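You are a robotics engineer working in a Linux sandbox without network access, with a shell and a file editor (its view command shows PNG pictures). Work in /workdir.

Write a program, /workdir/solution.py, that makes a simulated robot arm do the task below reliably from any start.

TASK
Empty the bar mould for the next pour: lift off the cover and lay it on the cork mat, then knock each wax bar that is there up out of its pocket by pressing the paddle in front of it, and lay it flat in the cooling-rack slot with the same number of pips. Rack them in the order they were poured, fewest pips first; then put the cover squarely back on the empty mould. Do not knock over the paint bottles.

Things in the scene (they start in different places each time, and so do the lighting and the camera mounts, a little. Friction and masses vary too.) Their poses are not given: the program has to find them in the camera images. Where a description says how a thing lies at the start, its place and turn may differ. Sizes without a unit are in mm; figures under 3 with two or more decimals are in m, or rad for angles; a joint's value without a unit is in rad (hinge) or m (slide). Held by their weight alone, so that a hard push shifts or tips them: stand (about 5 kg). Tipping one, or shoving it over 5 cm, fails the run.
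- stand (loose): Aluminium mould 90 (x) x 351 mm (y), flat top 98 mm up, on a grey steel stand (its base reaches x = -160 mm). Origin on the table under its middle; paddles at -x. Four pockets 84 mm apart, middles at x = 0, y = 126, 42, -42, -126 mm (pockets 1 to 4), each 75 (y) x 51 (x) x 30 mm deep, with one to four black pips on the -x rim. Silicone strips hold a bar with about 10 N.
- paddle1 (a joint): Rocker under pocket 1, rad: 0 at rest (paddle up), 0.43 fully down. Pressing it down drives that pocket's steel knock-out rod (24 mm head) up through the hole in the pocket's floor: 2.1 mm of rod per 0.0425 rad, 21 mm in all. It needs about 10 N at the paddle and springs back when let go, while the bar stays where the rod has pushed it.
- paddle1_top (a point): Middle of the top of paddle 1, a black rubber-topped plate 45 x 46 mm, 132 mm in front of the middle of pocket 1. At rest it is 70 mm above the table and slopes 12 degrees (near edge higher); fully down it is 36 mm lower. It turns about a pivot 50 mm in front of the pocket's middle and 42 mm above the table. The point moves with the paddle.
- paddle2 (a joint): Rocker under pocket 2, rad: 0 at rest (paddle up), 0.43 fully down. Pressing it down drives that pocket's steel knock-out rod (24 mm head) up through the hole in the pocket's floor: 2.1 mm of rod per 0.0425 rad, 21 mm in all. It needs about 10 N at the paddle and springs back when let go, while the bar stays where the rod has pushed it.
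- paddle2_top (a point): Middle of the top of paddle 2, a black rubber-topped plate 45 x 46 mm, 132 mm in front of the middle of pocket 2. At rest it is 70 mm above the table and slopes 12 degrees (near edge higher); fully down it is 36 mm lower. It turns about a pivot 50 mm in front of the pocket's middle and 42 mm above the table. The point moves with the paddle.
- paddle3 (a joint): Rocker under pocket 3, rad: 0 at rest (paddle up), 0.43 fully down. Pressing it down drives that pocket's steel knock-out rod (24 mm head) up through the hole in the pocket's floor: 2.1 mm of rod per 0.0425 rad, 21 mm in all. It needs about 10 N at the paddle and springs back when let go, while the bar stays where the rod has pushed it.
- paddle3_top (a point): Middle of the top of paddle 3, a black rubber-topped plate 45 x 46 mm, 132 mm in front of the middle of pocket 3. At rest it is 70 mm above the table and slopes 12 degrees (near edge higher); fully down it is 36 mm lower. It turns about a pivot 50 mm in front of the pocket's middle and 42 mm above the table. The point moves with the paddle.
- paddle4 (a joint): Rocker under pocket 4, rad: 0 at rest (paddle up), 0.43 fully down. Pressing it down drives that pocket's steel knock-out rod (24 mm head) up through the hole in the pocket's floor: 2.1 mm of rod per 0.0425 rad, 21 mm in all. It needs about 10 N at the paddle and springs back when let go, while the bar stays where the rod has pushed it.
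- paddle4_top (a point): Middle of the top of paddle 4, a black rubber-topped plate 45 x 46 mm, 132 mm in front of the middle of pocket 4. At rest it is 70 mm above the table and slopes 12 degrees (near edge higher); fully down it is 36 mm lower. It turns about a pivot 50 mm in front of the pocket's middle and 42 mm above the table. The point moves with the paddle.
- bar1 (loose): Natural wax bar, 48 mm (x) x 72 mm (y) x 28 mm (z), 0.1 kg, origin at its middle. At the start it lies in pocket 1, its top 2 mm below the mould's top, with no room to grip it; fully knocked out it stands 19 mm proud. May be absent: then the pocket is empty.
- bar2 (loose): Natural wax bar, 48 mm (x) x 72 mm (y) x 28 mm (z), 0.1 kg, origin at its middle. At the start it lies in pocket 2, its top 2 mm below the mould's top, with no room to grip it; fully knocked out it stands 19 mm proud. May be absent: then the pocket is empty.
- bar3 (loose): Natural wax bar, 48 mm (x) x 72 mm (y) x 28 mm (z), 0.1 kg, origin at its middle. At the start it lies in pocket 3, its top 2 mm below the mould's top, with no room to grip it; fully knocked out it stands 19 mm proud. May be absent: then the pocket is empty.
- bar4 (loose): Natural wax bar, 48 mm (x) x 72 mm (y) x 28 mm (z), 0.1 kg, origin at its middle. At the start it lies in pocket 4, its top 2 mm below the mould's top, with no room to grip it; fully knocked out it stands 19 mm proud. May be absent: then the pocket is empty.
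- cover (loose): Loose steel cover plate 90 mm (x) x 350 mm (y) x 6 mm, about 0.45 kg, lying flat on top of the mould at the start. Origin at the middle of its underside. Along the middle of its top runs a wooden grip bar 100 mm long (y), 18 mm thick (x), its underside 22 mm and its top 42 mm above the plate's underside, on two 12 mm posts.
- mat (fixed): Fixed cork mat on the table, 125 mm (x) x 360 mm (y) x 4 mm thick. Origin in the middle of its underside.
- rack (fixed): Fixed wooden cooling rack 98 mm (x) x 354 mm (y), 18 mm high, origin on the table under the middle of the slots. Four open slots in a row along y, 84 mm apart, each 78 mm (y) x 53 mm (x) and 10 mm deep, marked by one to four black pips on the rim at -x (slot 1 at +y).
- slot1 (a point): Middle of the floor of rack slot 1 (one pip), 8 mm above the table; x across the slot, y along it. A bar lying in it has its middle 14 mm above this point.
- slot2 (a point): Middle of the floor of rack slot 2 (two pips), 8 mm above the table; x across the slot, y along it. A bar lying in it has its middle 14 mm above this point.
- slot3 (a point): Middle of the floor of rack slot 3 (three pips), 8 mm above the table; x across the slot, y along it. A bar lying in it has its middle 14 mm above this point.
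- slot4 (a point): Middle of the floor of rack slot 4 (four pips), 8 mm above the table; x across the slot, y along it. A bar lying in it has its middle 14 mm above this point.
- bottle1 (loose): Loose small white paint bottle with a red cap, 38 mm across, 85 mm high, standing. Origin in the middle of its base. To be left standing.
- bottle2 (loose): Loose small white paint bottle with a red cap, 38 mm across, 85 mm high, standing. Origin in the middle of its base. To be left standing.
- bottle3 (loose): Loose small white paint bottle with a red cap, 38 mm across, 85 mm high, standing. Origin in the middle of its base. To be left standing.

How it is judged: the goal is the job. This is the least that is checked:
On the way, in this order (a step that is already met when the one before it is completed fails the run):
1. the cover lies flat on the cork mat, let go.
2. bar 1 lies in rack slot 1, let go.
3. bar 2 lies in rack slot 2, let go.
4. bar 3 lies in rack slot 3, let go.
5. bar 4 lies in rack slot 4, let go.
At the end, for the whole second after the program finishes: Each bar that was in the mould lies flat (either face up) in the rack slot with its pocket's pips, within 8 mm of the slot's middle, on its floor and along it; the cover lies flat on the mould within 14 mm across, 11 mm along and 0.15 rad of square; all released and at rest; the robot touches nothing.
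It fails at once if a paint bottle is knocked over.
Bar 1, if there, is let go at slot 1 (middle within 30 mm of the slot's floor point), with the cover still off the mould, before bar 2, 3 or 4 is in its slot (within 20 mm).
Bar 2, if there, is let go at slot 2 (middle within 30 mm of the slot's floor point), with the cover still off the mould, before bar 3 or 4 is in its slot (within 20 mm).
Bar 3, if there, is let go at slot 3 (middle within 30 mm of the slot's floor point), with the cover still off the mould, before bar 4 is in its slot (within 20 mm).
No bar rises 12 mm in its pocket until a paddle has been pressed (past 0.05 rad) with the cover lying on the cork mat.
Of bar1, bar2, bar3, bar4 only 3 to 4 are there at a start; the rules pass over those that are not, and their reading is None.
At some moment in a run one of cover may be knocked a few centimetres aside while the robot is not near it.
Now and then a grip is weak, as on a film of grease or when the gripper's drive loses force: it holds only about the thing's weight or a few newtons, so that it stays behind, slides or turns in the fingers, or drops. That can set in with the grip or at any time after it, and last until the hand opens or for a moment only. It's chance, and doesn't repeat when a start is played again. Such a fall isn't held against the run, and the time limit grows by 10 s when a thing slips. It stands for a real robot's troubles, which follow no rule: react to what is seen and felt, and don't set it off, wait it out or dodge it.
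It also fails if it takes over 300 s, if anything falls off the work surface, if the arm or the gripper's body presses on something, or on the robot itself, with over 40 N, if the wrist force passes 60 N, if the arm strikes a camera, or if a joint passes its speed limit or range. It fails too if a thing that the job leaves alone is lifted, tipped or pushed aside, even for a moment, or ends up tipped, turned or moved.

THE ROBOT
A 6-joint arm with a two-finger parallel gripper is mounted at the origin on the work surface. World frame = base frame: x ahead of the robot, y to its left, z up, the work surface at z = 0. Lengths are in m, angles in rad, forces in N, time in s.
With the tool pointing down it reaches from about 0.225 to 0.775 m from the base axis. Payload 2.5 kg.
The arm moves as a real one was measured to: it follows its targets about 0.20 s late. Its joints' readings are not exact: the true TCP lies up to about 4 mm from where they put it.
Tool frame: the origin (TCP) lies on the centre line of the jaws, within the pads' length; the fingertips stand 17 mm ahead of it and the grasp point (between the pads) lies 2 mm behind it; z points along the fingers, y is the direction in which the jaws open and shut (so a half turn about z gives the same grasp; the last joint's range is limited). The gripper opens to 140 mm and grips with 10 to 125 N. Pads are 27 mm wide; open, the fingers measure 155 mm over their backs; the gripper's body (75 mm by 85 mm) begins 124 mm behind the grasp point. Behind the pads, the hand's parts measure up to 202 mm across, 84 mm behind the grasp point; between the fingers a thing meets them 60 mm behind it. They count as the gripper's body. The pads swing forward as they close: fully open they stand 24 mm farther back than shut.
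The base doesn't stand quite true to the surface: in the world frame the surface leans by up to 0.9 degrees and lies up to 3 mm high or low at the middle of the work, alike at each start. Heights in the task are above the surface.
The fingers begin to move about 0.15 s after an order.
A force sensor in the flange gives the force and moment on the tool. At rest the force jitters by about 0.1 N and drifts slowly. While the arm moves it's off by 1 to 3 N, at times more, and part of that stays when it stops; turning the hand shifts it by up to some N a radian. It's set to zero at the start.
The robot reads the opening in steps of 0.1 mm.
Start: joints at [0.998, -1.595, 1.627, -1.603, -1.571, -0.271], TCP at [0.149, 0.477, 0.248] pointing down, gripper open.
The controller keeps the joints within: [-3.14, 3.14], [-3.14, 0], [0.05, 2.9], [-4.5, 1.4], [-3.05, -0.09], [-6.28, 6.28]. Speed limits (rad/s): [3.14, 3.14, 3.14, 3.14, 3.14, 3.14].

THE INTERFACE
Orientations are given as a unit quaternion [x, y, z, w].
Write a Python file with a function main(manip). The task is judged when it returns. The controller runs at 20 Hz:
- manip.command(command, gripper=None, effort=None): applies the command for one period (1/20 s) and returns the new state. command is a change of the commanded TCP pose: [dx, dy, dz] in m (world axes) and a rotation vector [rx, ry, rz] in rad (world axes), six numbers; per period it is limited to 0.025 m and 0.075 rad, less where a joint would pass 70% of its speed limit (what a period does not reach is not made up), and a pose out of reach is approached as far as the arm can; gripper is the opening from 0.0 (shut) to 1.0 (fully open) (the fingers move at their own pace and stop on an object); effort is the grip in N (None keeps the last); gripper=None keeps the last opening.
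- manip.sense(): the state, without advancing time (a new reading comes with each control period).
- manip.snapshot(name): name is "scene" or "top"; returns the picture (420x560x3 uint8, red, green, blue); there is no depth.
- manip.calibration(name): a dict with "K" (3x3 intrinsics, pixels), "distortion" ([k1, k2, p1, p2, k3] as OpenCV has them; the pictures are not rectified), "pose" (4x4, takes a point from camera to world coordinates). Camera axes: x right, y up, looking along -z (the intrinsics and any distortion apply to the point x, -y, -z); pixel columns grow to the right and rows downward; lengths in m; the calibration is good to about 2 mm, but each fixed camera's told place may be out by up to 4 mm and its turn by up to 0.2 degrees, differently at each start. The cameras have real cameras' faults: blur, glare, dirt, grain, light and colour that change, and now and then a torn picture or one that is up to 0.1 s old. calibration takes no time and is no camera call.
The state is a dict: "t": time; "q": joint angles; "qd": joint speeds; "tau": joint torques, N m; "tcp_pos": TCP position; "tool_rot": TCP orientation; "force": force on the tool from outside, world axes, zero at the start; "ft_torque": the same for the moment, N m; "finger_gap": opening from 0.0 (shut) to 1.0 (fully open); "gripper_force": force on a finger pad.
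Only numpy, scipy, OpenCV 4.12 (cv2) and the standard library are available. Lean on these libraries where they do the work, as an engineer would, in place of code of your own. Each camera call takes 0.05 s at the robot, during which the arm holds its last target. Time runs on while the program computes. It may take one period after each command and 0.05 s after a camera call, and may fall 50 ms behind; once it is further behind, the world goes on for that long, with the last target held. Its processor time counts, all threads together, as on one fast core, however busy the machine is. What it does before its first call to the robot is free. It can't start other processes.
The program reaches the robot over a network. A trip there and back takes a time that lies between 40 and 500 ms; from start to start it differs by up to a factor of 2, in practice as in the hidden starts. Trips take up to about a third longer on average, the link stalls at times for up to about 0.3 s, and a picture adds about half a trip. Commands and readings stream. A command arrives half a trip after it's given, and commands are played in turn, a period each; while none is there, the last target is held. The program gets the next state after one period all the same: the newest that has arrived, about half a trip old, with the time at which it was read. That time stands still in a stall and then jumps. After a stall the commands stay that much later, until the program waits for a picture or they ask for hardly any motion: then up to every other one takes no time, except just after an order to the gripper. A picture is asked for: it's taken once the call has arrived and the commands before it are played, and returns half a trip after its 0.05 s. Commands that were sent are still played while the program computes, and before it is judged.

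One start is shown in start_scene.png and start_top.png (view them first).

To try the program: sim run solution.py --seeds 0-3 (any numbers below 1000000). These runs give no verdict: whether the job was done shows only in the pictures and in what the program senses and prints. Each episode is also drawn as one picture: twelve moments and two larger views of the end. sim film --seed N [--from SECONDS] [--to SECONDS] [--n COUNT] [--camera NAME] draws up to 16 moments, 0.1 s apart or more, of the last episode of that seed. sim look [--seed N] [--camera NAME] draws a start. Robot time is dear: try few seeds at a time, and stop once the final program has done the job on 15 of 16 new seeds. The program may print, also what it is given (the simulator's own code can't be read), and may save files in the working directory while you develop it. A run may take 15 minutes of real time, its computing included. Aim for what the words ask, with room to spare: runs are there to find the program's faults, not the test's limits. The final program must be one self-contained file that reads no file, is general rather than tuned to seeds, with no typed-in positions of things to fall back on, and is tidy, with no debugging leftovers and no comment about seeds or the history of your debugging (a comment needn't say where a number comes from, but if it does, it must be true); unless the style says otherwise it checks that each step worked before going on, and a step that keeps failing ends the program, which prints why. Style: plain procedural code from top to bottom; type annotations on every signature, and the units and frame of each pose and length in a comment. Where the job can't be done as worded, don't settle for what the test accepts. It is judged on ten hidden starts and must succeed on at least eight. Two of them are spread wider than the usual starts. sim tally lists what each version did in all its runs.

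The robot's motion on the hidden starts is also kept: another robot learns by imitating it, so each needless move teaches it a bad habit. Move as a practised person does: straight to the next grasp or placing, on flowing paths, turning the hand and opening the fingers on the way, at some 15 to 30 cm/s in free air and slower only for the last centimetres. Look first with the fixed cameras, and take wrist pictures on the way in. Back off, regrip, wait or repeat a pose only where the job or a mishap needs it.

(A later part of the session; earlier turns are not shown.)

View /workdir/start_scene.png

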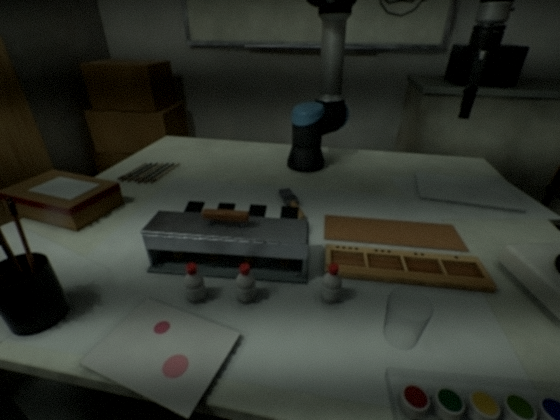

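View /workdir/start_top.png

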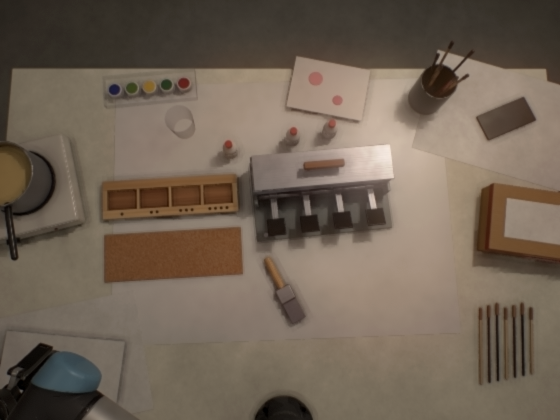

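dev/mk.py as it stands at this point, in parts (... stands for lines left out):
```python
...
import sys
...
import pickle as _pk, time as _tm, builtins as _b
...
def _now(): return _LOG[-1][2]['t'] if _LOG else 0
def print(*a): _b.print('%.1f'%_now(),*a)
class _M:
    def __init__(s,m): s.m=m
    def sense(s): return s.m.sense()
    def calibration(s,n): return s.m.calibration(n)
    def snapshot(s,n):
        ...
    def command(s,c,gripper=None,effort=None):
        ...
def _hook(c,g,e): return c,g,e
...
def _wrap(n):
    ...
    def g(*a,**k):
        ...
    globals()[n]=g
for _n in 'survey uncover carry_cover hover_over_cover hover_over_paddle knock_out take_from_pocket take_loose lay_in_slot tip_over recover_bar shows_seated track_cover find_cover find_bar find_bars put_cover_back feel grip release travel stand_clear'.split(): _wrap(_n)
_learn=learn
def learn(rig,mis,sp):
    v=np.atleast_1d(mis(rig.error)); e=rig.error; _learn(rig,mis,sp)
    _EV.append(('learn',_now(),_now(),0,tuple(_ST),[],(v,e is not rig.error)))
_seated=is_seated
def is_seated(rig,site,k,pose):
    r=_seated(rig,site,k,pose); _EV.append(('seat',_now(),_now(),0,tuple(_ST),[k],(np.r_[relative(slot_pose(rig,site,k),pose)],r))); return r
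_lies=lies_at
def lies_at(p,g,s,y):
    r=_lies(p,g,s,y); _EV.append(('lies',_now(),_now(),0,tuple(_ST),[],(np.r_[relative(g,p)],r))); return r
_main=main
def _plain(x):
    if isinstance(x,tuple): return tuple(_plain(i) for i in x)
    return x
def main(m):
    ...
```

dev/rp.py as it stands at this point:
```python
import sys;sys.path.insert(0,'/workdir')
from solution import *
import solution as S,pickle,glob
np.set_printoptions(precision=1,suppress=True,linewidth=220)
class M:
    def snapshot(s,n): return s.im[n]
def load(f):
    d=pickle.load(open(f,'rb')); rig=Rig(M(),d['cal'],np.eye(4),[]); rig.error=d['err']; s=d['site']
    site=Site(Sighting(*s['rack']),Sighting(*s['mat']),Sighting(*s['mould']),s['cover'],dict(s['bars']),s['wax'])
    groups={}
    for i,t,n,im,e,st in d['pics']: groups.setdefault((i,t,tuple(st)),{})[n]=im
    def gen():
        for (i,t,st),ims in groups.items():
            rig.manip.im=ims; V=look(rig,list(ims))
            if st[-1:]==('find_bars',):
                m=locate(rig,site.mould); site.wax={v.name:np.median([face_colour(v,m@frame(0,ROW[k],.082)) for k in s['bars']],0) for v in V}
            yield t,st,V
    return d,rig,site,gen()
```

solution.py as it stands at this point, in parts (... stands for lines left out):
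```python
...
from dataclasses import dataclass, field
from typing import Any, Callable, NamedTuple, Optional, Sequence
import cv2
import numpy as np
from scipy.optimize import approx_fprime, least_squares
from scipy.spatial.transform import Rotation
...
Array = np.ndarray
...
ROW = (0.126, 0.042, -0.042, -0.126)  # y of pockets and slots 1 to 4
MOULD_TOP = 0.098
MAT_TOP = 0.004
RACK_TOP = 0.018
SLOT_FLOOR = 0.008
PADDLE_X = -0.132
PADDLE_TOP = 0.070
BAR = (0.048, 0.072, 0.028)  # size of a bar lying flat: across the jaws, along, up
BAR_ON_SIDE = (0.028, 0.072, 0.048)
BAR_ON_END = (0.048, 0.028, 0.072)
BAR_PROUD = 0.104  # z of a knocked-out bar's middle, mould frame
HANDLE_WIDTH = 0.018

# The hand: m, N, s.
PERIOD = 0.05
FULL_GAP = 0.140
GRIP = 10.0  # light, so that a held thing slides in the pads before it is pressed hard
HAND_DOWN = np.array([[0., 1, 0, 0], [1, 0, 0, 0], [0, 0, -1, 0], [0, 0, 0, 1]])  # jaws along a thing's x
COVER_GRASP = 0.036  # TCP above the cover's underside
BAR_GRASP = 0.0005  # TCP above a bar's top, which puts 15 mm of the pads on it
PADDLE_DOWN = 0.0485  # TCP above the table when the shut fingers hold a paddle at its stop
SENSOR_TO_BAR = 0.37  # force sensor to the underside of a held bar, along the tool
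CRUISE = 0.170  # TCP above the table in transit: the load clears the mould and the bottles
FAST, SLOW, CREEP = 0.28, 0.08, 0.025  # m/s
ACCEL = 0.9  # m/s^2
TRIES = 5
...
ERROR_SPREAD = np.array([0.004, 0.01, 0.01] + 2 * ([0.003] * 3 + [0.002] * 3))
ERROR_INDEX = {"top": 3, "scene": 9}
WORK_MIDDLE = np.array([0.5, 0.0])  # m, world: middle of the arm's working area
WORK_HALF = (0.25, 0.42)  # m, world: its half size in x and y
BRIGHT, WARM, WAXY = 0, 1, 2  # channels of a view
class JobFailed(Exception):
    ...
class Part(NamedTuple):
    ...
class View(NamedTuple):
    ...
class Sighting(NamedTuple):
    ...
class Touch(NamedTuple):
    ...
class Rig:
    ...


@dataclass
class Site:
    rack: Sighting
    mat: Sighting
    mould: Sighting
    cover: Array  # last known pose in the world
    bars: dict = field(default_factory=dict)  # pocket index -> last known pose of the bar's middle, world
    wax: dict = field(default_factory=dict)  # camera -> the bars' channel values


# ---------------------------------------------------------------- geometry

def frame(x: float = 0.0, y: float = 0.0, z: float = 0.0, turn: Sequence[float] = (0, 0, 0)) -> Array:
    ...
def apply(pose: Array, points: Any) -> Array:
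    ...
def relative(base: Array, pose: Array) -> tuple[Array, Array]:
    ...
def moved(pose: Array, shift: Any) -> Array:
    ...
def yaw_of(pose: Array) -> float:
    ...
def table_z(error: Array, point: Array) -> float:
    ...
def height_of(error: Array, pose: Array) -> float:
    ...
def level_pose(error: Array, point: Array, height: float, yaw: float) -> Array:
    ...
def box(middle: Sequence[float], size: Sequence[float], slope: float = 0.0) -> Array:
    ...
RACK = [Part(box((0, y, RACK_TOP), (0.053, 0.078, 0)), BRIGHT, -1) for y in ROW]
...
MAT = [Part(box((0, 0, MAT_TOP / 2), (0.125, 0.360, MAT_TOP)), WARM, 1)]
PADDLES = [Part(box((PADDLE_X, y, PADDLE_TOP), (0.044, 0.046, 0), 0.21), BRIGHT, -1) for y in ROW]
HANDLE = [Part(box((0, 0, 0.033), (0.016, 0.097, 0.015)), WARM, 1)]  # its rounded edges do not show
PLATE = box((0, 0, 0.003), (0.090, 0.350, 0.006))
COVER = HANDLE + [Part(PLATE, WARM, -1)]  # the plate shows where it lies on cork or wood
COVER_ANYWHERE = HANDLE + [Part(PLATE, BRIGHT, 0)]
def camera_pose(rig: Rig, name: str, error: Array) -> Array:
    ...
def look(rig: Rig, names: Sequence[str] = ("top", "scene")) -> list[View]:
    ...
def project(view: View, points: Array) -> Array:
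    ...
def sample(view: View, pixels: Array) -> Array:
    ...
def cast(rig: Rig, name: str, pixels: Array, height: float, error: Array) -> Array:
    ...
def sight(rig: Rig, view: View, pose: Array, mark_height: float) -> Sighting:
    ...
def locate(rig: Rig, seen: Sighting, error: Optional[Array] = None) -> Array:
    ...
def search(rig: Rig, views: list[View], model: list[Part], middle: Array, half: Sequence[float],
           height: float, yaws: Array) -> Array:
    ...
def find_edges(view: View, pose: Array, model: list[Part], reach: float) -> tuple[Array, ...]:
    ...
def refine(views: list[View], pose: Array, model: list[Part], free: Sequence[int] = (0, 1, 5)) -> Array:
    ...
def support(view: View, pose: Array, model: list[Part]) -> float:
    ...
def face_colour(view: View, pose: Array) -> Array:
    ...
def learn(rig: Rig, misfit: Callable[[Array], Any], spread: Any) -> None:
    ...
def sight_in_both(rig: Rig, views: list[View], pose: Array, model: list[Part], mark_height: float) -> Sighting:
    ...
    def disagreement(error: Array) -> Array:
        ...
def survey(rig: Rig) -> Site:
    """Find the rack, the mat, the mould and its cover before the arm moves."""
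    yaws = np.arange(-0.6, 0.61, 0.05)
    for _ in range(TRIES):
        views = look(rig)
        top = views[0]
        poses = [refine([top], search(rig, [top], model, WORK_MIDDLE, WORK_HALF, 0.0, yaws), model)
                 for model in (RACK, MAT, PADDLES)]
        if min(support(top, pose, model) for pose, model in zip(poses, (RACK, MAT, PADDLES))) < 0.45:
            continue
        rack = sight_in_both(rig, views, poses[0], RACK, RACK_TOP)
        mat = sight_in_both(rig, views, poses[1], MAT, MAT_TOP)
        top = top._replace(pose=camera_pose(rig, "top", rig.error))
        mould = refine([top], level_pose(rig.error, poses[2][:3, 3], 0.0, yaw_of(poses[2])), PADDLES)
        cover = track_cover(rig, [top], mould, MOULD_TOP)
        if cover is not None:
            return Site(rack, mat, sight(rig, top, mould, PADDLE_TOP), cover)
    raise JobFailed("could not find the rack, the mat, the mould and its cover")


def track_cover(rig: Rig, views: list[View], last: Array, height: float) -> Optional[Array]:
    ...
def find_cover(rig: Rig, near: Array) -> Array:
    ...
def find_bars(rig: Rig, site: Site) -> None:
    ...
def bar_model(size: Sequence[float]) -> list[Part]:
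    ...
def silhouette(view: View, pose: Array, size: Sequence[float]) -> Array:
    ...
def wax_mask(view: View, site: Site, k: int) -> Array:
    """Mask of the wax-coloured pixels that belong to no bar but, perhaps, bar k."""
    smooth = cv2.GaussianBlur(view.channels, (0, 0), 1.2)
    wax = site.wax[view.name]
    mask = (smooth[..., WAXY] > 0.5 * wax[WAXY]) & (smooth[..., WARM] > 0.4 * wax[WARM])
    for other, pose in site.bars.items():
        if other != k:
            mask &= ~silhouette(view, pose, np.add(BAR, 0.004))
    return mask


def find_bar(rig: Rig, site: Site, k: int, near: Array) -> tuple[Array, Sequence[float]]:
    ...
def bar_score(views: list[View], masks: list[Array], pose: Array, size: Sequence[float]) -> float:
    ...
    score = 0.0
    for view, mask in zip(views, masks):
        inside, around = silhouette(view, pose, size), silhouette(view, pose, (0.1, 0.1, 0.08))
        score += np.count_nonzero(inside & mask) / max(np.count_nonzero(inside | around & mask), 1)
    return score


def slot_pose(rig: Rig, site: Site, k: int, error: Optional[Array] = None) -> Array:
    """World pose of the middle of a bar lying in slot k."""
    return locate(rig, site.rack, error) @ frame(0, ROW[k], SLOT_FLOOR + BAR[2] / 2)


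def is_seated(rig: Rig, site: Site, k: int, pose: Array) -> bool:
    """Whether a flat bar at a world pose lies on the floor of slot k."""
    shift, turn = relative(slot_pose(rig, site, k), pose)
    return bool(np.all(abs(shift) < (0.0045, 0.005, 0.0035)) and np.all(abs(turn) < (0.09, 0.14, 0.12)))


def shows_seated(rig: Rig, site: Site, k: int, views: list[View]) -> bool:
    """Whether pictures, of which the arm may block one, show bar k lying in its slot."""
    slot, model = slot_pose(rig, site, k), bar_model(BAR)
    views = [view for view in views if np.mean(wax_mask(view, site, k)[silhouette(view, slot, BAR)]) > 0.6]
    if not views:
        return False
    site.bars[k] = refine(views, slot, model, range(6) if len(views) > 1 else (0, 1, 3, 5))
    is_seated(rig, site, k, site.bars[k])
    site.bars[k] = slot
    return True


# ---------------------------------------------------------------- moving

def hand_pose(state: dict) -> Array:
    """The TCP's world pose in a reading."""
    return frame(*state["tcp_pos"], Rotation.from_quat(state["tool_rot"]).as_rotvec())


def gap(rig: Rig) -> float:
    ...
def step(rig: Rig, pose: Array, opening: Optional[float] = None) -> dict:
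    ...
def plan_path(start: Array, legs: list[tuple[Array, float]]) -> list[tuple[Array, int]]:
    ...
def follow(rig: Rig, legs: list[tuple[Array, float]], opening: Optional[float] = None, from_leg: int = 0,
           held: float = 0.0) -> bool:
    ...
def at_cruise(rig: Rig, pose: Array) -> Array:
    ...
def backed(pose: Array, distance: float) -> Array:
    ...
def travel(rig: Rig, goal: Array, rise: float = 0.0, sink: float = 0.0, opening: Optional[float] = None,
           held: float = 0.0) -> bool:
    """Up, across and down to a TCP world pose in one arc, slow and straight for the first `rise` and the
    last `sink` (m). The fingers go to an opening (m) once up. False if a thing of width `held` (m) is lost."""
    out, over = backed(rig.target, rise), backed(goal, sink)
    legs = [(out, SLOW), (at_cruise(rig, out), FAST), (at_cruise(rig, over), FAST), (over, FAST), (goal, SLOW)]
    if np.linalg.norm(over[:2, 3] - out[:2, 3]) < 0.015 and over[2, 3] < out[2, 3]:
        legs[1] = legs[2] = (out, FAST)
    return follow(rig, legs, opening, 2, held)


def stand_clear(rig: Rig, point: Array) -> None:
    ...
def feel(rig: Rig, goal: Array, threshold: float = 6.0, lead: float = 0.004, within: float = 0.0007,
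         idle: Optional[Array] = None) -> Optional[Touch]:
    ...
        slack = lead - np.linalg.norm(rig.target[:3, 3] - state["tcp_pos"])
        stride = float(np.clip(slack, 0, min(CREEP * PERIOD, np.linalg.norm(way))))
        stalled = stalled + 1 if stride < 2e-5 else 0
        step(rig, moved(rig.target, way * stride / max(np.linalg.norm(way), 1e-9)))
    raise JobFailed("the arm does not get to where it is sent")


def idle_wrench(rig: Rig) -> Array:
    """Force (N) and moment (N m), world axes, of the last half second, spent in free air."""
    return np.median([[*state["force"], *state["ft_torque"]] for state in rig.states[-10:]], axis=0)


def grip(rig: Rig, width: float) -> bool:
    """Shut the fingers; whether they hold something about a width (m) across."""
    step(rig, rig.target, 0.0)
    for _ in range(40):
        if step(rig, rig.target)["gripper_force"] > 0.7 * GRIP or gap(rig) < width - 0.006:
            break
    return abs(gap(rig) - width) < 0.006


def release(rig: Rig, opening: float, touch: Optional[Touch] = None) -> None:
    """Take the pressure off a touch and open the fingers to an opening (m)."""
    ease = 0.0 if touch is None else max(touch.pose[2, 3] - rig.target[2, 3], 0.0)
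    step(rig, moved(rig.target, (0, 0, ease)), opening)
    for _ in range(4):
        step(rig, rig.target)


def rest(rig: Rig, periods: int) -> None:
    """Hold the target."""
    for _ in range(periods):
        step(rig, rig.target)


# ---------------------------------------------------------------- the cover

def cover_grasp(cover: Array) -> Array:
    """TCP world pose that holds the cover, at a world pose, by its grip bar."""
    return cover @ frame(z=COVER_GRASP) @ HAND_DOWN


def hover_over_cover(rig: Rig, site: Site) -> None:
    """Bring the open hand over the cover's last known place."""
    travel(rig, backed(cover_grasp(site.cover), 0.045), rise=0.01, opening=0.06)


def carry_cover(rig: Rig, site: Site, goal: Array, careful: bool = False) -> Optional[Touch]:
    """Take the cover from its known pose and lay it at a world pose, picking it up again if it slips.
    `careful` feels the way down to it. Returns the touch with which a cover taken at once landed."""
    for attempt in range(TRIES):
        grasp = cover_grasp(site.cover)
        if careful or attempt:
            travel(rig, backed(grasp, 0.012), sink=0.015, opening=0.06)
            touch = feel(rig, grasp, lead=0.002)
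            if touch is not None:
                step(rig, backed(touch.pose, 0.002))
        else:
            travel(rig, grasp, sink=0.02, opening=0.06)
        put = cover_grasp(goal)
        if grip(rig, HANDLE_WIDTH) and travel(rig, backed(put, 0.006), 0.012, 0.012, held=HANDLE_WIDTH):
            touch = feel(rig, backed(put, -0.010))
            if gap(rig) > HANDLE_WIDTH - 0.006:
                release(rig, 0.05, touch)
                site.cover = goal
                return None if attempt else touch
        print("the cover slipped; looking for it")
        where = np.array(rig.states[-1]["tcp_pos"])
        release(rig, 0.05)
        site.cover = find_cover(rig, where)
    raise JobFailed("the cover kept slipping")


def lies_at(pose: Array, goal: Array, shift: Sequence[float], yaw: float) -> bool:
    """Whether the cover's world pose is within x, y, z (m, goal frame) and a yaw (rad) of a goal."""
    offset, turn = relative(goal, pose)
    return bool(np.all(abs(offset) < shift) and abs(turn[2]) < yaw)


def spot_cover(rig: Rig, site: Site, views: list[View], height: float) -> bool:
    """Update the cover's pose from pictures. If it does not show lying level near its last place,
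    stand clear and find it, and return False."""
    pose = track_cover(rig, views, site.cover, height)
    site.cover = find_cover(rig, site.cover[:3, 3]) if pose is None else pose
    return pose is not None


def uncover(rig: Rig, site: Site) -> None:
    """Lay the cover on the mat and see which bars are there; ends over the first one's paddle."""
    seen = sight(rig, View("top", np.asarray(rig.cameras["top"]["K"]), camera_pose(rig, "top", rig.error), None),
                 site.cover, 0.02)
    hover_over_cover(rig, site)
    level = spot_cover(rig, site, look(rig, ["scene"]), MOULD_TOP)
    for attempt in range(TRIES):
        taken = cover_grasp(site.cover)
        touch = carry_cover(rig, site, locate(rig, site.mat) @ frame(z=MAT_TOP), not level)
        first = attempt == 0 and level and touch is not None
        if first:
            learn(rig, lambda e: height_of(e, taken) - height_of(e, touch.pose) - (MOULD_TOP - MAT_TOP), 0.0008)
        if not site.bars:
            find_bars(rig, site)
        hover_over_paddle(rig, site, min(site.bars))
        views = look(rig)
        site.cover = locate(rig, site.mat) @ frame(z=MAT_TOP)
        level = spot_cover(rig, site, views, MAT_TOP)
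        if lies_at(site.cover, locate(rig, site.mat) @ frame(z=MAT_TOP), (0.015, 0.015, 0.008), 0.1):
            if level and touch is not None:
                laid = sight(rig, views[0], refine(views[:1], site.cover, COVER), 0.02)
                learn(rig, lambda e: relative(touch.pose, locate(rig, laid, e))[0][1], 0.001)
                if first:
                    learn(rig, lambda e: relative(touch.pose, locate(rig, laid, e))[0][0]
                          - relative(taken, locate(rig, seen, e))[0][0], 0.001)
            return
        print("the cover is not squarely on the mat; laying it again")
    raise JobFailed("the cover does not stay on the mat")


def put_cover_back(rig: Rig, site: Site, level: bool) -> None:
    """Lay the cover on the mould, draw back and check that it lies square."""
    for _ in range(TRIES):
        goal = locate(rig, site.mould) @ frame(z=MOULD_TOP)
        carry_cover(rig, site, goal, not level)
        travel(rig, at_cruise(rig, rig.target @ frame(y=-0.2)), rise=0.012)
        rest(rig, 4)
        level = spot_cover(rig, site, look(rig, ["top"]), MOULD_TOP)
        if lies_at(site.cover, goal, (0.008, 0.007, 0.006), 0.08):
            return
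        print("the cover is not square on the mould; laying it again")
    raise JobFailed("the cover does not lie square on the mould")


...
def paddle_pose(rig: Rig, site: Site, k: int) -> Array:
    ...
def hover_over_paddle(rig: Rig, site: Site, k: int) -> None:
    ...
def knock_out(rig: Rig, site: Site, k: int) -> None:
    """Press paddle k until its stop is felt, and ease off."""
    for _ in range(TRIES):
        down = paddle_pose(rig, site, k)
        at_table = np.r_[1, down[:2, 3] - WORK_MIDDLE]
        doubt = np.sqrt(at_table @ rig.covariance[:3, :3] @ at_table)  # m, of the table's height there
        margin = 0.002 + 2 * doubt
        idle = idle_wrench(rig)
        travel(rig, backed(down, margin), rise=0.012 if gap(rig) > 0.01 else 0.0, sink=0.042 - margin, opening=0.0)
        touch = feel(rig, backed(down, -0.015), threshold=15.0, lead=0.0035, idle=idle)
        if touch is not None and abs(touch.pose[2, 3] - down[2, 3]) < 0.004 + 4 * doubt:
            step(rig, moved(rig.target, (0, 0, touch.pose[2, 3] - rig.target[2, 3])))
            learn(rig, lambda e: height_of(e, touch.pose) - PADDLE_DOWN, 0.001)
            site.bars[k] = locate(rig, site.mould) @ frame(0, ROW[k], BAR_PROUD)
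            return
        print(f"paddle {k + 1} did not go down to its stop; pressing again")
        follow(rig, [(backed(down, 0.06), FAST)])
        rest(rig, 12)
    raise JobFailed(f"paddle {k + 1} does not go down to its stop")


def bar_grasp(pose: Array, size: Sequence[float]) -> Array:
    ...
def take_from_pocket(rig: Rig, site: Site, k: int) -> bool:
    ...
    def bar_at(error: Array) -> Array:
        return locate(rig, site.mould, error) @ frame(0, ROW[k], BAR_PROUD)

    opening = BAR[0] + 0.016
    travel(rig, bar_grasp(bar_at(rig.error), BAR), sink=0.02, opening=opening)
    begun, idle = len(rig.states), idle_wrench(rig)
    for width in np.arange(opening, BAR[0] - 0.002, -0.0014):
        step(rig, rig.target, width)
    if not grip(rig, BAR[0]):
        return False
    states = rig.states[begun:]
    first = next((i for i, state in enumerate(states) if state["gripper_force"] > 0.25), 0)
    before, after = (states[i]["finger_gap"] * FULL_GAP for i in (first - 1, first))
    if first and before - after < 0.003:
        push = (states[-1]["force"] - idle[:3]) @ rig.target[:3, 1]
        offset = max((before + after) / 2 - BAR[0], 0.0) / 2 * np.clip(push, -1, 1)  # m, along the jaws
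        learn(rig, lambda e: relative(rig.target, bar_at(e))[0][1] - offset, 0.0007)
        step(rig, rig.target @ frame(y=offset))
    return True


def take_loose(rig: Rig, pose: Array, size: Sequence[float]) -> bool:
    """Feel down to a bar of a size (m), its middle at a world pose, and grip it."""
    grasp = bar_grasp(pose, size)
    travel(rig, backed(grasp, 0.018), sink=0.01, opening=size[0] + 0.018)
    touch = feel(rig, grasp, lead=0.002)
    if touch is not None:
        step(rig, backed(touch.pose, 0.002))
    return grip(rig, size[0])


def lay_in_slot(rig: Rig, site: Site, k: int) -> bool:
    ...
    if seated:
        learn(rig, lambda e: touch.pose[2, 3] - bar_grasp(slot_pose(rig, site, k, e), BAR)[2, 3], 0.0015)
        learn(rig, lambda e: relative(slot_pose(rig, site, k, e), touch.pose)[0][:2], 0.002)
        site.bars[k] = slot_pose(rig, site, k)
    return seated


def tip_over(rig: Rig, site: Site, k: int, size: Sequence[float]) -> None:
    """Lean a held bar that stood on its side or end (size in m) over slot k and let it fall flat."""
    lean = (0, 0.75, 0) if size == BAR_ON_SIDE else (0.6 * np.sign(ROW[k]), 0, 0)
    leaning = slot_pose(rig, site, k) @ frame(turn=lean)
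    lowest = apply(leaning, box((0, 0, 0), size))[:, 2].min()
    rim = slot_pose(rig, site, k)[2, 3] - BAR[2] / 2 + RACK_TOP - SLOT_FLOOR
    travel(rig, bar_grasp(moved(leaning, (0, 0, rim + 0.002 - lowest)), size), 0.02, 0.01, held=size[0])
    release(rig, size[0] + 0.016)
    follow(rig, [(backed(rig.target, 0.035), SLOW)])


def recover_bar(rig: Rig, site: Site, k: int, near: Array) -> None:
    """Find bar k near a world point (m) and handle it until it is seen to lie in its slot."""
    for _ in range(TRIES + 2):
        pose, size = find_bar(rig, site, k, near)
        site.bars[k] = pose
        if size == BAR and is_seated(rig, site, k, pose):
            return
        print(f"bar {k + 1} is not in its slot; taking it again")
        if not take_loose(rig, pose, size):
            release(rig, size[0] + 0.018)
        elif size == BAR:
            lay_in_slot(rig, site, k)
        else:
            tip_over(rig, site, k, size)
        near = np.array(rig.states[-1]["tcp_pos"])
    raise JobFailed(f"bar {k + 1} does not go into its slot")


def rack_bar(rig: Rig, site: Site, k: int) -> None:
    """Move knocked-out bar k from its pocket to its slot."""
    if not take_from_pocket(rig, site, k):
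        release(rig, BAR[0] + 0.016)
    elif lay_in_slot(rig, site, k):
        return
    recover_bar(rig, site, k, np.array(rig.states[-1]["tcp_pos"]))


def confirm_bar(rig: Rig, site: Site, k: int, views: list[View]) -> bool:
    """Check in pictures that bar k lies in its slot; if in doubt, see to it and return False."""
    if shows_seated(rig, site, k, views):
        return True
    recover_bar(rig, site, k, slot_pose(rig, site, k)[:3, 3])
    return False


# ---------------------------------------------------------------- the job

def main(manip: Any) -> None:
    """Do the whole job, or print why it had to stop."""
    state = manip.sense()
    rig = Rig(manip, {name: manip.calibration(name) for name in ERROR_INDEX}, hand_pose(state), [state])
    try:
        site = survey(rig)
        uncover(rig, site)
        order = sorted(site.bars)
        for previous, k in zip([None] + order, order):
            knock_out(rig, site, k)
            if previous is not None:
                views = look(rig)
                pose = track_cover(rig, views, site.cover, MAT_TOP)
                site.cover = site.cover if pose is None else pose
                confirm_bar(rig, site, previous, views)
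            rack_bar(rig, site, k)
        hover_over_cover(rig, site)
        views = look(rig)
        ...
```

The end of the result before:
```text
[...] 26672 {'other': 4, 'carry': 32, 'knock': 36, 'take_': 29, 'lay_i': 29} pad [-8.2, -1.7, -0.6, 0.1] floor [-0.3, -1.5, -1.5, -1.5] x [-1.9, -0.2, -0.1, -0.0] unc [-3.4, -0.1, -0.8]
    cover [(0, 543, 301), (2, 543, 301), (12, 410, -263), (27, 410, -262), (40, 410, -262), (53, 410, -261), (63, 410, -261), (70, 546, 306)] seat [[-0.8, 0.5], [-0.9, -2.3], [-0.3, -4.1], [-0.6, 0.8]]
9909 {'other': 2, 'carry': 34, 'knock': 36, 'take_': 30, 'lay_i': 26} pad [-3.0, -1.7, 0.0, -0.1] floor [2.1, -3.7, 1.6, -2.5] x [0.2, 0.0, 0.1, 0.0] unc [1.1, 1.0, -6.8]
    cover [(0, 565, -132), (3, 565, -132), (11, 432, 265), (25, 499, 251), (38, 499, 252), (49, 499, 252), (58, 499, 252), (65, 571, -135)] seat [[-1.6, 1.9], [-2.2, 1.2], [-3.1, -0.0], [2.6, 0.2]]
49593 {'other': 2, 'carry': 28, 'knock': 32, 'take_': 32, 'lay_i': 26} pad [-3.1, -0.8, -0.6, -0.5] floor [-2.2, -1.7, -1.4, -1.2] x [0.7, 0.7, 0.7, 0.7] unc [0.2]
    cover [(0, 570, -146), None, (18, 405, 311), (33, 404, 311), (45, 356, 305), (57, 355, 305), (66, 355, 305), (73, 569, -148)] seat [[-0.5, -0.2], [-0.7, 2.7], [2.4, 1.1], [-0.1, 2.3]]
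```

```bash
cd /workdir/dev; cat > t5.py <<'E'
from rp import *
for f in sorted(glob.glob('/workdir/data/run*.pkl')):
    d,rig,site,G=load(f); ks=sorted(site.bars); print(f[17:])
    for t,st,V in G:
        if st[-1:]==('find_bars',):
            m=locate(rig,site.mould); print('  pocket',*[np.r_[relative(p,refine(V[:1],p,[Part(box((0,0,0),(.048,.072,0)),WARM,1),Part(box((0,0,0),(.048,.072,0)),BRIGHT,1)]))][[0,1,5]]*1e3 for p in [m@frame(0,ROW[k],.096) for k in ks]])
    for nm,mod in(('slot  ',bar_model(BAR)),('slotT ',bar_model(BAR)[1:])):
        print('  '+nm,*[np.r_[relative(p,refine(V[:1],p,mod))][[0,1,5]]*1e3 for p in [slot_pose(rig,site,k) for k in ks]])
    rel={e[5][0]:[x for x in d['log'] if x[2]['t']>=e[2]][0][2] for e in d['ev'] if e[0]=='lay_in_slot'}
    gr={e[5][0]:[x for x in d['log'] if x[2]['t']>=e[2]][0][2] for e in d['ev'] if e[0]=='take_from_pocket'}
    print('  tcp   ',*[relative(slot_pose(rig,site,k),hand_pose(rel[k]))[0][:2]*1e3 for k in ks],'grasp',*[relative(m@frame(0,ROW[k]),hand_pose(gr[k]))[0][:2]*1e3 for k in ks])
E
python t5.py
```

```text
17030.pkl
  pocket [0.  0.3 2.1] [0.  0.2 5. ] [0.  0.1 5.4] [0.1 0.  3.7]
  slot   [-0.5 -0.3  1.8] [ 0.1 -1.5  1.9] [ 0.2 -2.1 11.8] [ 0.2 -0.3  2.8]
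  slotT  [-0.6 -0.1  4.4] [-0.2 -0.1  3.6] [ 0.  -1.   5.4] [-0.1  0.5 -2. ]
  tcp    [ 0.4 -0.1] [ 0.6 -0.2] [ 0.5 -0.3] [ 0.5 -0.3] grasp [-1.2 -0.3] [-0.1 -0.2] [ 0.  -0.1] [ 0. -0.]
20395.pkl
  pocket [0.1 0.1 3.9] [ 0.1 -0.1  2.8] [ 0.  -0.4  3. ]
  slot   [-2.8 -1.5  3.2] [ -1.2   1.8 -16.3] [-1.3  6.5  3.7]
  slotT  [-3.1 -1.5  2.1] [-3.   0.1 -3.6] [-1.8  0.9 19.6]
  tcp    [0.6 0.2] [0.5 0.1] [0.8 0.1] grasp [ 0.3 -0.1] [0.2 0.2] [0.1 0.1]
26672.pkl
  pocket [ 0. -0. -0.] [0.  0.1 3.5] [-0.   0.1  1. ] [ 0.1  0.3 -4.3]
  slot   [-0.3  0.6 -7.1] [ 1.1 -2.4  3.6] [-1.  -0.1  3.9] [-1.6  1.1  2.7]
  slotT  [-1.3  1.6 -5.2] [-1.3  0.1  0.5] [-1.4 -0.1  0.6] [-1.7  1.4 -0.7]
  tcp    [ 0.7 -0.2] [ 0.6 -0.3] [ 0.5 -0.4] [ 0.4 -0.4] grasp [-1.1 -0.8] [-0.  -0.1] [ 0. -0.] [ 0. -0.]
49593.pkl
  pocket [ 0.1 -0.   2.6] [-0.   0.2  2.3] [-0.  -0.2  1.9] [ 0.  -0.5  2. ]
  slot   [-0.7  0.1 -4. ] [-0.7  1.3 -5.6] [-0.2  1.9  5. ] [-0.2  2.1 -0.9]
  slotT  [-0.9  0.   0.8] [-1.   1.4 -6.1] [-0.4  1.4  1.9] [-0.5  1.1 -2.9]
  tcp    [0.5 0.3] [0.7 0.3] [0.7 0.3] [0.8 0.2] grasp [0.8 0.7] [0.5 0.2] [0.3 0.1] [0.1 0. ]
71667.pkl
  pocket [-0.1  0.   1.7] [0.1 0.1 1.9] [0.1 0.2 0.8] [ 0.   0.  -1.1]
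  slot   [-0.2  2.8  7.4] [  0.1   0.6 -21.6] [-0.2 -0.3  4.1] [-0.5 -0.3  8.7]
  slotT  [-0.4  3.3 12. ] [ -0.2   0.4 -22.1] [-0.5 -0.5  0.7] [-0.7  0.2  6.5]
  tcp    [-5.   4.5] [ 0.7 -0.5] [ 0.6 -0.6] [ 0.5 -0.6] grasp [-1.9  0.9] [ 0.  -0.2] [ 0.  -0.1] [ 0. -0.]
90369.pkl
  pocket [0.1 0.9 2.3] [0.  0.3 0.9] [-0.  -0.7  6.5]
  slot   [  0.7  -0.8 -18.1] [-2.9  3.3  5. ] [ 1.2 -2.8 14.1]
  slotT  [ -0.1  -0.6 -12.9] [-3.5  3.4  0.5] [ 0.5 -2.2 11.5]
  tcp    [ 0.8 -0.2] [-5.3  6.9] [ 0.4 -0.3] grasp [-2.1 -0.5] [ 0.1 -0. ] [ 0. -0.]
94077.pkl
  pocket [-0.1 -0.1  2.6] [ 0.1 -0.2 -0.3] [ 0.2 -0.1  2.9] [-0.1  0.  -4.6]
  slot   [-1.5 -2.1 -6.8] [-0.9 -0.4 -3.4] [-0.6  3.4 -9.7] [-0.2  0.4  8.2]
  slotT  [-1.5 -2.1 -3.3] [-1.3  0.1 -5. ] [-1.  -0.7  0.2] [-0.6 -0.9  5.7]
  tcp    [0.4 0.2] [0.6 0.3] [0.6 0.2] [0.6 0.1] grasp [1.3 0.2] [0.8 0. ] [0.4 0. ] [ 0.2 -0. ]
9909.pkl
  pocket [ 0.1 -0.1 -0.7] [0.1 0.  2. ] [ 0.1 -0.3  2.6] [ 0.1 -0.3  0.3]
  slot   [-1.1 -0.3  6. ] [-1.3  0.7  5.9] [-0.9 -0.   7.2] [-0.7  0.5  6. ]
  slotT  [-1.4 -0.4  5.9] [-1.6  0.6  7. ] [-1.2 -0.6 -1.9] [-1.   0.4 11.7]
  tcp    [0.6 0.3] [0.3 0.1] [0.5 0.2] [0.6 0. ] grasp [0.1 0.1] [-0.   0.2] [0. 0.] [-0.   0.1]
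```

```bash
cd /workdir; python - <<'E'
s=open('solution.py').read()
def rep(a,b,n=1):
    global s
    assert s.count(a)>=1,a
    s=s.replace(a,b)
def block(a,b,new):
    global s
    i=s.index(a); j=s.index(b,i); s=s[:i]+new+s[j:]
rep("BAR_GRASP = 0.0005  # TCP above a bar's top, which puts 15 mm","BAR_GRASP = 0.0015  # TCP above a bar's top, which puts 14 mm")
rep("FULL_GAP = 0.140\n","FULL_GAP = 0.140\nFINGERTIP = 0.017  # ahead of the TCP, fingers shut\n")
block("    cover: Array  # last known","\n\n# ------",'''    cover_at_start: Sighting
    cover: Array  # last known pose in the world
    bare: dict  # camera -> its smoothed WAXY channel while no bar showed
    wax: dict = field(default_factory=dict)  # camera -> the bars' channel values
    bars: dict = field(default_factory=dict)  # pocket index -> last known world pose of the bar's middle
    nudge: Array = field(default_factory=lambda: np.zeros(2))  # m, rack x and y: what it took to enter a slot
''')
rep("""            return Site(rack, mat, sight(rig, top, mould, PADDLE_TOP), cover)""","""            bare = {view.name: cv2.GaussianBlur(view.channels[..., WAXY], (0, 0), 2) for view in views}
            return Site(rack, mat, sight(rig, top, mould, PADDLE_TOP), sight(rig, top, cover, COVER_GRASP), cover, bare)""")
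rep("""    mask = (smooth[..., WAXY] > 0.5 * wax[WAXY]) & (smooth[..., WARM] > 0.4 * wax[WARM])""","""    behind = np.clip(site.bare[view.name], 0, 0.8 * wax[WAXY])
    mask = (smooth[..., WAXY] > (wax[WAXY] + behind) / 2) & (smooth[..., WARM] > 0.4 * wax[WARM])""")
block("def is_seated","# ---------------------------------------------------------------- moving",'''def lies_at(pose: Array, goal: Array, shift: Sequence[float], yaw: float) -> bool:
    """Whether a world pose is within x, y, z (m, goal frame) and a yaw (rad) of a goal's world pose."""
    offset, turn = relative(goal, pose)
    return bool(np.all(abs(offset) < shift) and abs(turn[2]) < yaw)


def shows_in_slot(rig: Rig, site: Site, k: int, views: list[View]) -> bool:
    """Whether pictures, of which the arm may block one, show bar k filling its slot."""
    slot = slot_pose(rig, site, k)
    for view in views:
        face = silhouette(view, slot @ frame(z=BAR[2] / 2), (BAR[0] - 0.012, BAR[1] - 0.012, 0))
        if np.mean(wax_mask(view, site, k)[face]) > 0.75:
            return True
    return False


''')
block("def lies_at(pose: Array, goal: Array, shift: Sequence[float], yaw: float) -> bool:\n    \"\"\"Whether the cover","def spot_cover","")
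rep("""    out, over = backed(rig.target, rise), backed(goal, sink)
""","""    low = height_of(rig.error, rig.target) < CRUISE - 0.005
    out, over = backed(rig.target, rise * low), backed(goal, sink)
""")
block("def idle_wrench","def grip",'''def idle_wrench(rig: Rig) -> Array:
    """Force (N) and moment (N m), world axes, of the last half second, spent in free air."""
    return np.median([[*state["force"], *state["ft_torque"]] for state in rig.states[-10:]], axis=0)


def feel_down_to(rig: Rig, grasp: Array, opening: float) -> None:
    """Bring fingers with an opening (m) to a TCP world pose of which the surroundings are not well known."""
    travel(rig, backed(grasp, 0.016), 0.012, 0.012, opening)
    touch = feel(rig, grasp, threshold=4.0, lead=0.002)
    if touch is not None:
        step(rig, backed(touch.pose, 0.002))


def let_go_of_nothing(rig: Rig, width: float) -> Array:
    """After a thing of a width (m) slipped out: open the fingers. Returns the TCP's world pose when it left."""
    recent = rig.states[-30:]
    last = next((state for state in reversed(recent) if state["gripper_force"] > 0.5 * GRIP
                 and state["finger_gap"] * FULL_GAP > width - 0.006), recent[-1])
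    release(rig, width + 0.03)
    return hand_pose(last)


def stayed_behind(grasp: Array, lost_at: Array, depth: float) -> bool:
    """Whether fingers that gripped a depth (m) of a thing, at one TCP world pose, only slid off it by another."""
    shift = relative(grasp, lost_at)[0]
    return bool(np.hypot(*shift[:2]) < 0.006 and 0.003 < -shift[2] < depth + 0.005)


'''.replace("let_go_of_nothing","open_after_slip"))
block("def carry_cover","def spot_cover",'''def carry_cover(rig: Rig, site: Site, goal: Array, level: bool) -> Optional[Touch]:
    """Take the cover from its known pose, where it may or may not lie level, and lay it at a world pose,
    picking it up again if it slips. Returns the touch with which it landed, or None after a slip."""
    put = cover_grasp(goal)
    for attempt in range(TRIES):
        grasp = cover_grasp(site.cover)
        if level:
            travel(rig, grasp, sink=0.02, opening=0.06)
        else:
            feel_down_to(rig, grasp, 0.05)
        if grip(rig, HANDLE_WIDTH) and travel(rig, backed(put, 0.006), 0.022, 0.012, held=HANDLE_WIDTH):
            touch = feel(rig, backed(put, -0.012), lead=0.0035)
            if gap(rig) > HANDLE_WIDTH - 0.006:
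                release(rig, 0.05, touch)
                site.cover = goal
                return None if attempt else touch
        print("the cover slipped out; taking it again")
        lost_at = open_after_slip(rig, HANDLE_WIDTH)
        if not (level and stayed_behind(grasp, lost_at, 0.023)):
            site.cover, level = find_cover(rig, lost_at[:3, 3]), False
    raise JobFailed("the cover kept slipping")


''')
block("def uncover","def put_cover_back",'''def learn_from_cover(rig: Rig, site: Site, top: View, landed: Array, taken: Optional[Array]) -> None:
    """The cover lies on the mat where the hand left it (TCP world pose `landed`): centred between the jaws,
    and as far along them as when it was first picked up (TCP world pose `taken`, if it came straight here)."""
    laid = sight(rig, top, refine([top], site.cover, COVER), 0.02)
    learn(rig, lambda e: relative(landed, locate(rig, laid, e))[0][1], 0.0012)
    if taken is not None:
        learn(rig, lambda e: (relative(landed, locate(rig, laid, e))[0]
                              - relative(taken, locate(rig, site.cover_at_start, e))[0])[[0, 2]], 0.001)


def uncover(rig: Rig, site: Site) -> None:
    """Lay the cover on the mat and see which bars are there; ends over the first one's paddle."""
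    hover_over_cover(rig, site)
    level = spot_cover(rig, site, look(rig, ["scene"]), MOULD_TOP)
    taken = cover_grasp(site.cover) if level else None
    for _ in range(TRIES):
        goal = locate(rig, site.mat) @ frame(z=MAT_TOP)
        touch = carry_cover(rig, site, goal, level)
        if not site.bars:
            find_bars(rig, site)
        hover_over_paddle(rig, site, min(site.bars))
        views = look(rig, ["top"])
        level = spot_cover(rig, site, views, MAT_TOP)
        if lies_at(site.cover, goal, (0.015, 0.015, 0.012), 0.1):
            if level and touch is not None:
                learn_from_cover(rig, site, views[0], touch.pose, taken)
            return
        print("the cover is not squarely on the mat; laying it again")
        taken = None
    raise JobFailed("the cover does not stay on the mat")


''')
rep("carry_cover(rig, site, goal, not level)","carry_cover(rig, site, goal, level)")
rep("threshold=15.0, lead=0.0035","threshold=15.0, lead=0.003")
rep("max((before + after) / 2 - BAR[0], 0.0)","max(after - BAR[0], 0.0)")
block("def take_loose","def tip_over",'''def feel_top(rig: Rig, pose: Array, size: Sequence[float]) -> Array:
    """Correct the world pose of a bar of a size (m) by touching its top with the shut fingers."""
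    on_top = pose @ frame(z=size[2] / 2 + FINGERTIP) @ HAND_DOWN
    travel(rig, backed(on_top, 0.012), 0.012, 0.012, 0.0)
    touch = feel(rig, backed(on_top, -0.025), threshold=3.0, lead=0.002)
    follow(rig, [(backed(on_top if touch is None else touch.pose, 0.008), SLOW)])
    if touch is None:
        return pose
    ray = pose[:3, 3] - camera_pose(rig, "top", rig.error)[:3, 3]
    return moved(pose, ray / ray[2] * (touch.pose[2, 3] - on_top[2, 3]))


def off_the_rim(touch: Touch) -> Array:
    """Step (m, tool x and y) away from the side on which a held bar is borne, told by the touch's moment."""
    force, torque = touch.force @ touch.pose[:3, :3], touch.torque @ touch.pose[:3, :3]
    torque = torque - np.cross((0, 0, SENSOR_TO_BAR), force)
    borne = np.array([-torque[1], torque[0]]) / force[2] / (BAR[1], BAR[0])
    return -0.003 * borne / np.linalg.norm(borne)


def lay_in_slot(rig: Rig, site: Site, k: int) -> Optional[Touch]:
    """Carry the held flat bar to slot k and lower it in, edging it off the rim if it lands there.
    Returns the touch on the slot's floor, or None if there was none. Does not let go."""
    depth = RACK_TOP - SLOT_FLOOR
    down = bar_grasp(slot_pose(rig, site, k) @ frame(*site.nudge), BAR)
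    if not travel(rig, backed(down, depth + 0.005), 0.02, 0.012, held=BAR[0]):
        return None
    idle = idle_wrench(rig)
    for _ in range(TRIES):
        touch = feel(rig, backed(down, -0.008), idle=idle)
        if touch is None or gap(rig) < BAR[0] - 0.006:
            return None
        above = touch.pose[2, 3] - down[2, 3]
        if above < depth / 2:
            return touch
        print(f"bar {k + 1} met the rim; edging it in")
        lifted = backed(down, above + 0.003)
        down = down @ frame(*off_the_rim(touch))
        follow(rig, [(lifted, SLOW), (backed(down, above + 0.003), SLOW)])
        feel(rig, rig.target, threshold=np.inf, within=0.0015)
        if np.linalg.norm(rig.states[-1]["force"][:2] - idle[:2]) > 5:  # against a wall: it is inside
            follow(rig, [(lifted, SLOW)])
            return None
    return None


''')
block("def recover_bar","def confirm_bar",'''def recover_bar(rig: Rig, site: Site, k: int, near: Array) -> None:
    """Find bar k near a world point (m) and handle it until it is felt to lie in its slot."""
    for _ in range(TRIES):
        pose, size = find_bar(rig, site, k, near)
        pose = feel_top(rig, pose, size)
        site.bars[k] = slot_pose(rig, site, k)
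        if size == BAR and lies_at(pose, site.bars[k], (0.006, 0.006, 0.003), 0.15):
            return
        print(f"bar {k + 1} is not in its slot; taking it again")
        sunk = locate(rig, site.mould) @ frame(0, ROW[k], BAR_PROUD - 0.017)
        if size == BAR and lies_at(pose, sunk, (0.006, 0.006, 0.012), 0.15):
            knock_out(rig, site, k)
            gripped = take_from_pocket(rig, site, k)
        else:
            feel_down_to(rig, bar_grasp(pose, size), size[0] + 0.018)
            gripped = grip(rig, size[0])
        if gripped and size != BAR:
            tip_over(rig, site, k, size)
            near = slot_pose(rig, site, k)[:3, 3]
            continue
        touch = lay_in_slot(rig, site, k) if gripped else None
        if touch is not None:
            release(rig, BAR[0] + 0.016, touch)
            site.bars[k] = slot_pose(rig, site, k)
            return
        near = open_after_slip(rig, size[0])[:3, 3]
    raise JobFailed(f"bar {k + 1} does not go into its slot")


def rack_bar(rig: Rig, site: Site, k: int) -> None:
    """Move knocked-out bar k from its pocket to its slot."""
    for _ in range(TRIES):
        gripped = take_from_pocket(rig, site, k)
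        grasp = rig.target
        touch = lay_in_slot(rig, site, k) if gripped else None
        if touch is not None:
            release(rig, BAR[0] + 0.016, touch)
            site.nudge = relative(slot_pose(rig, site, k), rig.target)[0][:2]
            learn(rig, lambda e: touch.pose[2, 3] - bar_grasp(slot_pose(rig, site, k, e), BAR)[2, 3], 0.003)
            site.bars[k] = slot_pose(rig, site, k)
            return
        lost_at = open_after_slip(rig, BAR[0])
        if not stayed_behind(grasp, lost_at, FINGERTIP - BAR_GRASP):
            break
        print(f"bar {k + 1} stayed in its pocket; taking it again")
    print(f"bar {k + 1} was not felt to reach its slot's floor; looking for it")
    recover_bar(rig, site, k, lost_at[:3, 3])


''')
rep("shows_seated","shows_in_slot")
rep("release(rig, width + 0.03)","release(rig, width + 0.02)")
rep("def slot_pose(rig: Rig, site: Site, k: int, error","def slot_pose(rig: Rig, site: Site, k: int, error")
open('solution.py','w').write(s)

m=open('dev/mk.py').read()
m=m.replace("take_loose","feel_top").replace("shows_seated","shows_in_slot")
i=m.index("_seated=is_seated"); j=m.index("_lies=lies_at"); m=m[:i]+m[j:]
open('dev/mk.py','w').write(m)
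m=open('dev/rp.py').read()
m=m.replace("s['cover'],dict(s['bars']),s['wax'])","None,s['cover'],{},s['wax'],dict(s['bars']))").replace("            if st[-1:]==('find_bars',):","            if st[-1:]==('survey',): site.bare={v.name:cv2.GaussianBlur(v.channels[...,WAXY],(0,0),2) for v in V}\n            if st[-1:]==('find_bars',):")
open('dev/rp.py','w').write(m)
E
cat > dev/t6.py <<'E'
from rp import *
for f in sorted(glob.glob('/workdir/data/run*.pkl')):
    d,rig,site,G=load(f); done={};o=[]
    for e in d['ev']:
        if e[0]=='lay_in_slot': done.setdefault(e[5][0],e[2])
    for t,st,V in G:
        if len(V)<2: continue
        site.bars={k:slot_pose(rig,site,k) for k in done if done[k]<t}
        if not site.bars: continue
        k=max(site.bars)
        o.append([int(100*np.mean(wax_mask(v,site,j)[silhouette(v,slot_pose(rig,site,j)@frame(z=.014),(.036,.06,0))])) for j in (k,k+1)[:1+(k<3)] for v in V])
    print(f[17:],o)
E
cd dev; python t6.py
```

```text
17030.pkl [[100, 100, 0, 0], [100, 100, 0, 0], [100, 100, 0, 0], [0, 100]]
20395.pkl [[0, 0, 0, 0], [100, 83, 0, 0], [100, 61, 0, 0], [100, 16, 0, 0], [100, 84]]
26672.pkl [[100, 97, 0, 0], [100, 91, 0, 0], [100, 100, 0, 0], [100, 100]]
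49593.pkl [[100, 96, 0, 0], [99, 98, 0, 0], [98, 92, 0, 0], [100, 90]]
71667.pkl [[99, 99, 0, 0], [100, 99, 0, 0], [100, 92, 0, 0], [99, 98, 0, 0], [100, 95, 0, 0], [100, 93, 0, 0], [100, 100]]
90369.pkl [[100, 100, 0, 0], [100, 100, 0, 0], [100, 100, 0, 0], [99, 100, 0, 0], [100, 95], [100, 100], [100, 90]]
94077.pkl [[100, 100, 0, 0], [100, 100, 0, 0], [100, 100, 0, 0], [100, 100]]
9909.pkl [[100, 97, 0, 0], [100, 98, 0, 0], [100, 67, 0, 0], [100, 97]]
```

```bash
cd /workdir; sed -i 's/open_after_slip/let_go/g; s/release(rig, width + 0.02)/release(rig, max(width, gap(rig)) + 0.02)/; s/\[face\]) > 0.75/[face]) > 0.6/' solution.py
python - <<'E'
s=open('/workdir/solution.py').read()
s=s.replace('''"""After a thing of a width (m) slipped out: open the fingers. Returns the TCP's world pose when it left."""''','''"""Open the fingers after a mishap. Returns the TCP's world pose when they last held a thing of a width (m)."""''')
open('/workdir/solution.py','w').write(s)
E
cat > dev/h_drop.py <<'E'
import os
_PLAN=eval(open('/workdir/dev/plan.txt').read())
_D={'n':0,'count':{}}
_fo=follow
def follow(rig,legs,opening=None,from_leg=0,held=0.0):
    if held and 'recover_bar' not in _ST:
        key='bar' if held>.03 else 'cover'; i=_D['count'][key]=_D['count'].get(key,-1)+1
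        fr=_PLAN.get(key,{}).get(i)
        if fr is not None:
            a=rig.target[:2,3].copy(); _D['drop']=(a,np.linalg.norm(legs[-1][0][:2,3]-a)*fr)
    return _fo(rig,legs,opening,from_leg,held)
def _hook(c,g,e):
    rig=_G['rig']
    if 'drop' in _D and np.linalg.norm(rig.target[:2,3]-_D['drop'][0])>_D['drop'][1]:
        del _D['drop']; _D['n']=2; print('INJECT drop'); return c,(gap(rig)+.012)/.14,10
    if _D['n']:
        _D['n']-=1
        if not _D['n']: return c,0.,10
    return c,g,e
_rb=rack_bar
def rack_bar(rig,site,k):
    if k in _PLAN.get('off',{}): site.nudge=np.array(_PLAN['off'][k]); print('INJECT off',site.nudge)
    _rb(rig,site,k)
    if k in _PLAN.get('off',{}): print('nudge',site.nudge); site.nudge=np.zeros(2)
E
echo "{'bar':{0:.2,1:.5,2:.75,3:.93}}" > dev/plan.txt; python dev/mk.py dev/h_drop.py; sim run dev/rec.py --seeds 2-3
echo "{'cover':{0:.35,2:.5},'off':{0:(.005,0),1:(0,-.006),2:(-.005,.005),3:(.007,.006)}}" > dev/plan.txt; sim run dev/rec.py --seeds 4-5
```

```text
seed 2: stopped at 23.14 s: the force at the wrist passed 60 N (23.14 s, 0.34 s of it while the program computed)
  peaks (forces smoothed over 0.04 s; joint_speed as a share of its limit): {'wrist_N': 62.38, 'joint_speed': 0.24}
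  printed:
    ID 17030
    17.6 INJECT drop
    18.4 bar 1 was not felt to reach its slot's floor; looking for it
seed 3: ran (74.25 s, 0.36 s of it while the program computed)
  peaks (forces smoothed over 0.04 s; joint_speed as a share of its limit): {'wrist_N': 32.58, 'joint_speed': 0.26}
  printed:
    ID 49593
    17.5 INJECT drop
    18.4 bar 1 was not felt to reach its slot's floor; looking for it
    26.4 bar 1 is not in its slot; taking it again
    35.5 bar 1 is not in its slot; taking it again
    45.5 bar 1 is not in its slot; taking it again
    54.3 bar 1 is not in its slot; taking it again
    68.3 bar 1 is not in its slot; taking it again
    72.8 stopped: bar 1 does not go into its slot
seed 2 drawn, picture: /workdir/pics/film_33_2.png
seed 3 drawn, picture: /workdir/pics/film_33_3.png
2 run
seed 4: ran (219.07 s, 0.88 s of it while the program computed)
  peaks (forces smoothed over 0.04 s; joint_speed as a share of its limit): {'wrist_N': 34.79, 'joint_speed': 0.32}
  printed:
    ID 26672
    4.8 the cover slipped out; taking it again
    7.8 INJECT drop
    8.5 the cover slipped out; taking it again
    17.1 INJECT drop
    17.6 the cover slipped out; taking it again
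    37.1 INJECT off [0.005 0.   ]
    43.5 bar 1 met the rim; edging it in
    45.8 nudge [ 0.00213178 -0.00085785]
    50.5 INJECT off [ 0.    -0.006]
    57.3 bar 2 met the rim; edging it in
    58.6 bar 2 met the rim; edging it in
    59.9 bar 2 met the rim; edging it in
    61.0 bar 2 met the rim; edging it in
    62.1 bar 2 met the rim; edging it in
    62.9 bar 2 was not felt to reach its slot's floor; looking for it
    71.2 nudge [ 0.    -0.006]
    75.7 INJECT off [-0.005  0.005]
    82.5 bar 3 met the rim; edging it in
    83.9 bar 3 met the rim; edging it in
    85.3 bar 3 met the rim; edging it in
    86.5 bar 3 met the rim; edging it in
    87.6 bar 3 met the rim; edging it in
    88.5 bar 3 was not felt to reach its slot's floor; looking for it
    98.6 bar 3 is not in its slot; taking it again
    105.8 bar 3 met the rim; edging it in
    107.5 bar 3 met the rim; edging it in
    117.9 bar 3 is not in its slot; taking it again
    124.9 bar 3 met the rim; edging it in
    126.0 bar 3 met the rim; edging it in
    127.2 bar 3 met the rim; edging it in
    128.5 bar 3 met the rim; edging it in
    129.8 bar 3 met the rim; edging it in
    140.0 bar 3 is not in its slot; taking it again
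    146.2 bar 3 met the rim; edging it in
    147.5 bar 3 met the rim; edging it in
    149.4 nudge [-0.005  0.005]
    153.6 INJECT off [0.007 0.006]
    160.4 bar 4 met the rim; edging it in
    161.5 bar 4 met the rim; edging it in
    162.7 bar 4 met the rim; edging it in
    163.8 bar 4 met the rim; edging it in
    164.9 bar 4 met the rim; edging it in
    165.8 bar 4 was not felt to reach its slot's floor; looking for it
    173.7 bar 4 is not in its slot; taking it again
    180.7 bar 4 met the rim; edging it in
    181.8 bar 4 met the rim; edging it in
    182.8 bar 4 met the rim; edging it in
    184.0 bar 4 met the rim; edging it in
    185.2 bar 4 met the rim; edging it in
    196.0 bar 4 is not in its slot; taking it again
    202.8 bar 4 met the rim; edging it in
    204.6 bar 4 met the rim; edging it in
    206.0 nudge [0.007 0.006]
    217.1 done: bars [1, 2, 3, 4] are racked and the cover is back on
seed 5: ran (12.68 s, 1.23 s of it while the program computed)
  peaks (forces smoothed over 0.04 s; joint_speed as a share of its limit): {'wrist_N': 7.08, 'joint_speed': 0.28}
  printed:
    ID 9909
    6.2 INJECT drop
    6.7 the cover slipped out; taking it again
    8.4 stopped: lost sight of the cover
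seed 4 drawn, picture: /workdir/pics/film_35_4.png
seed 5 drawn, picture: /workdir/pics/film_35_5.png
2 run
```

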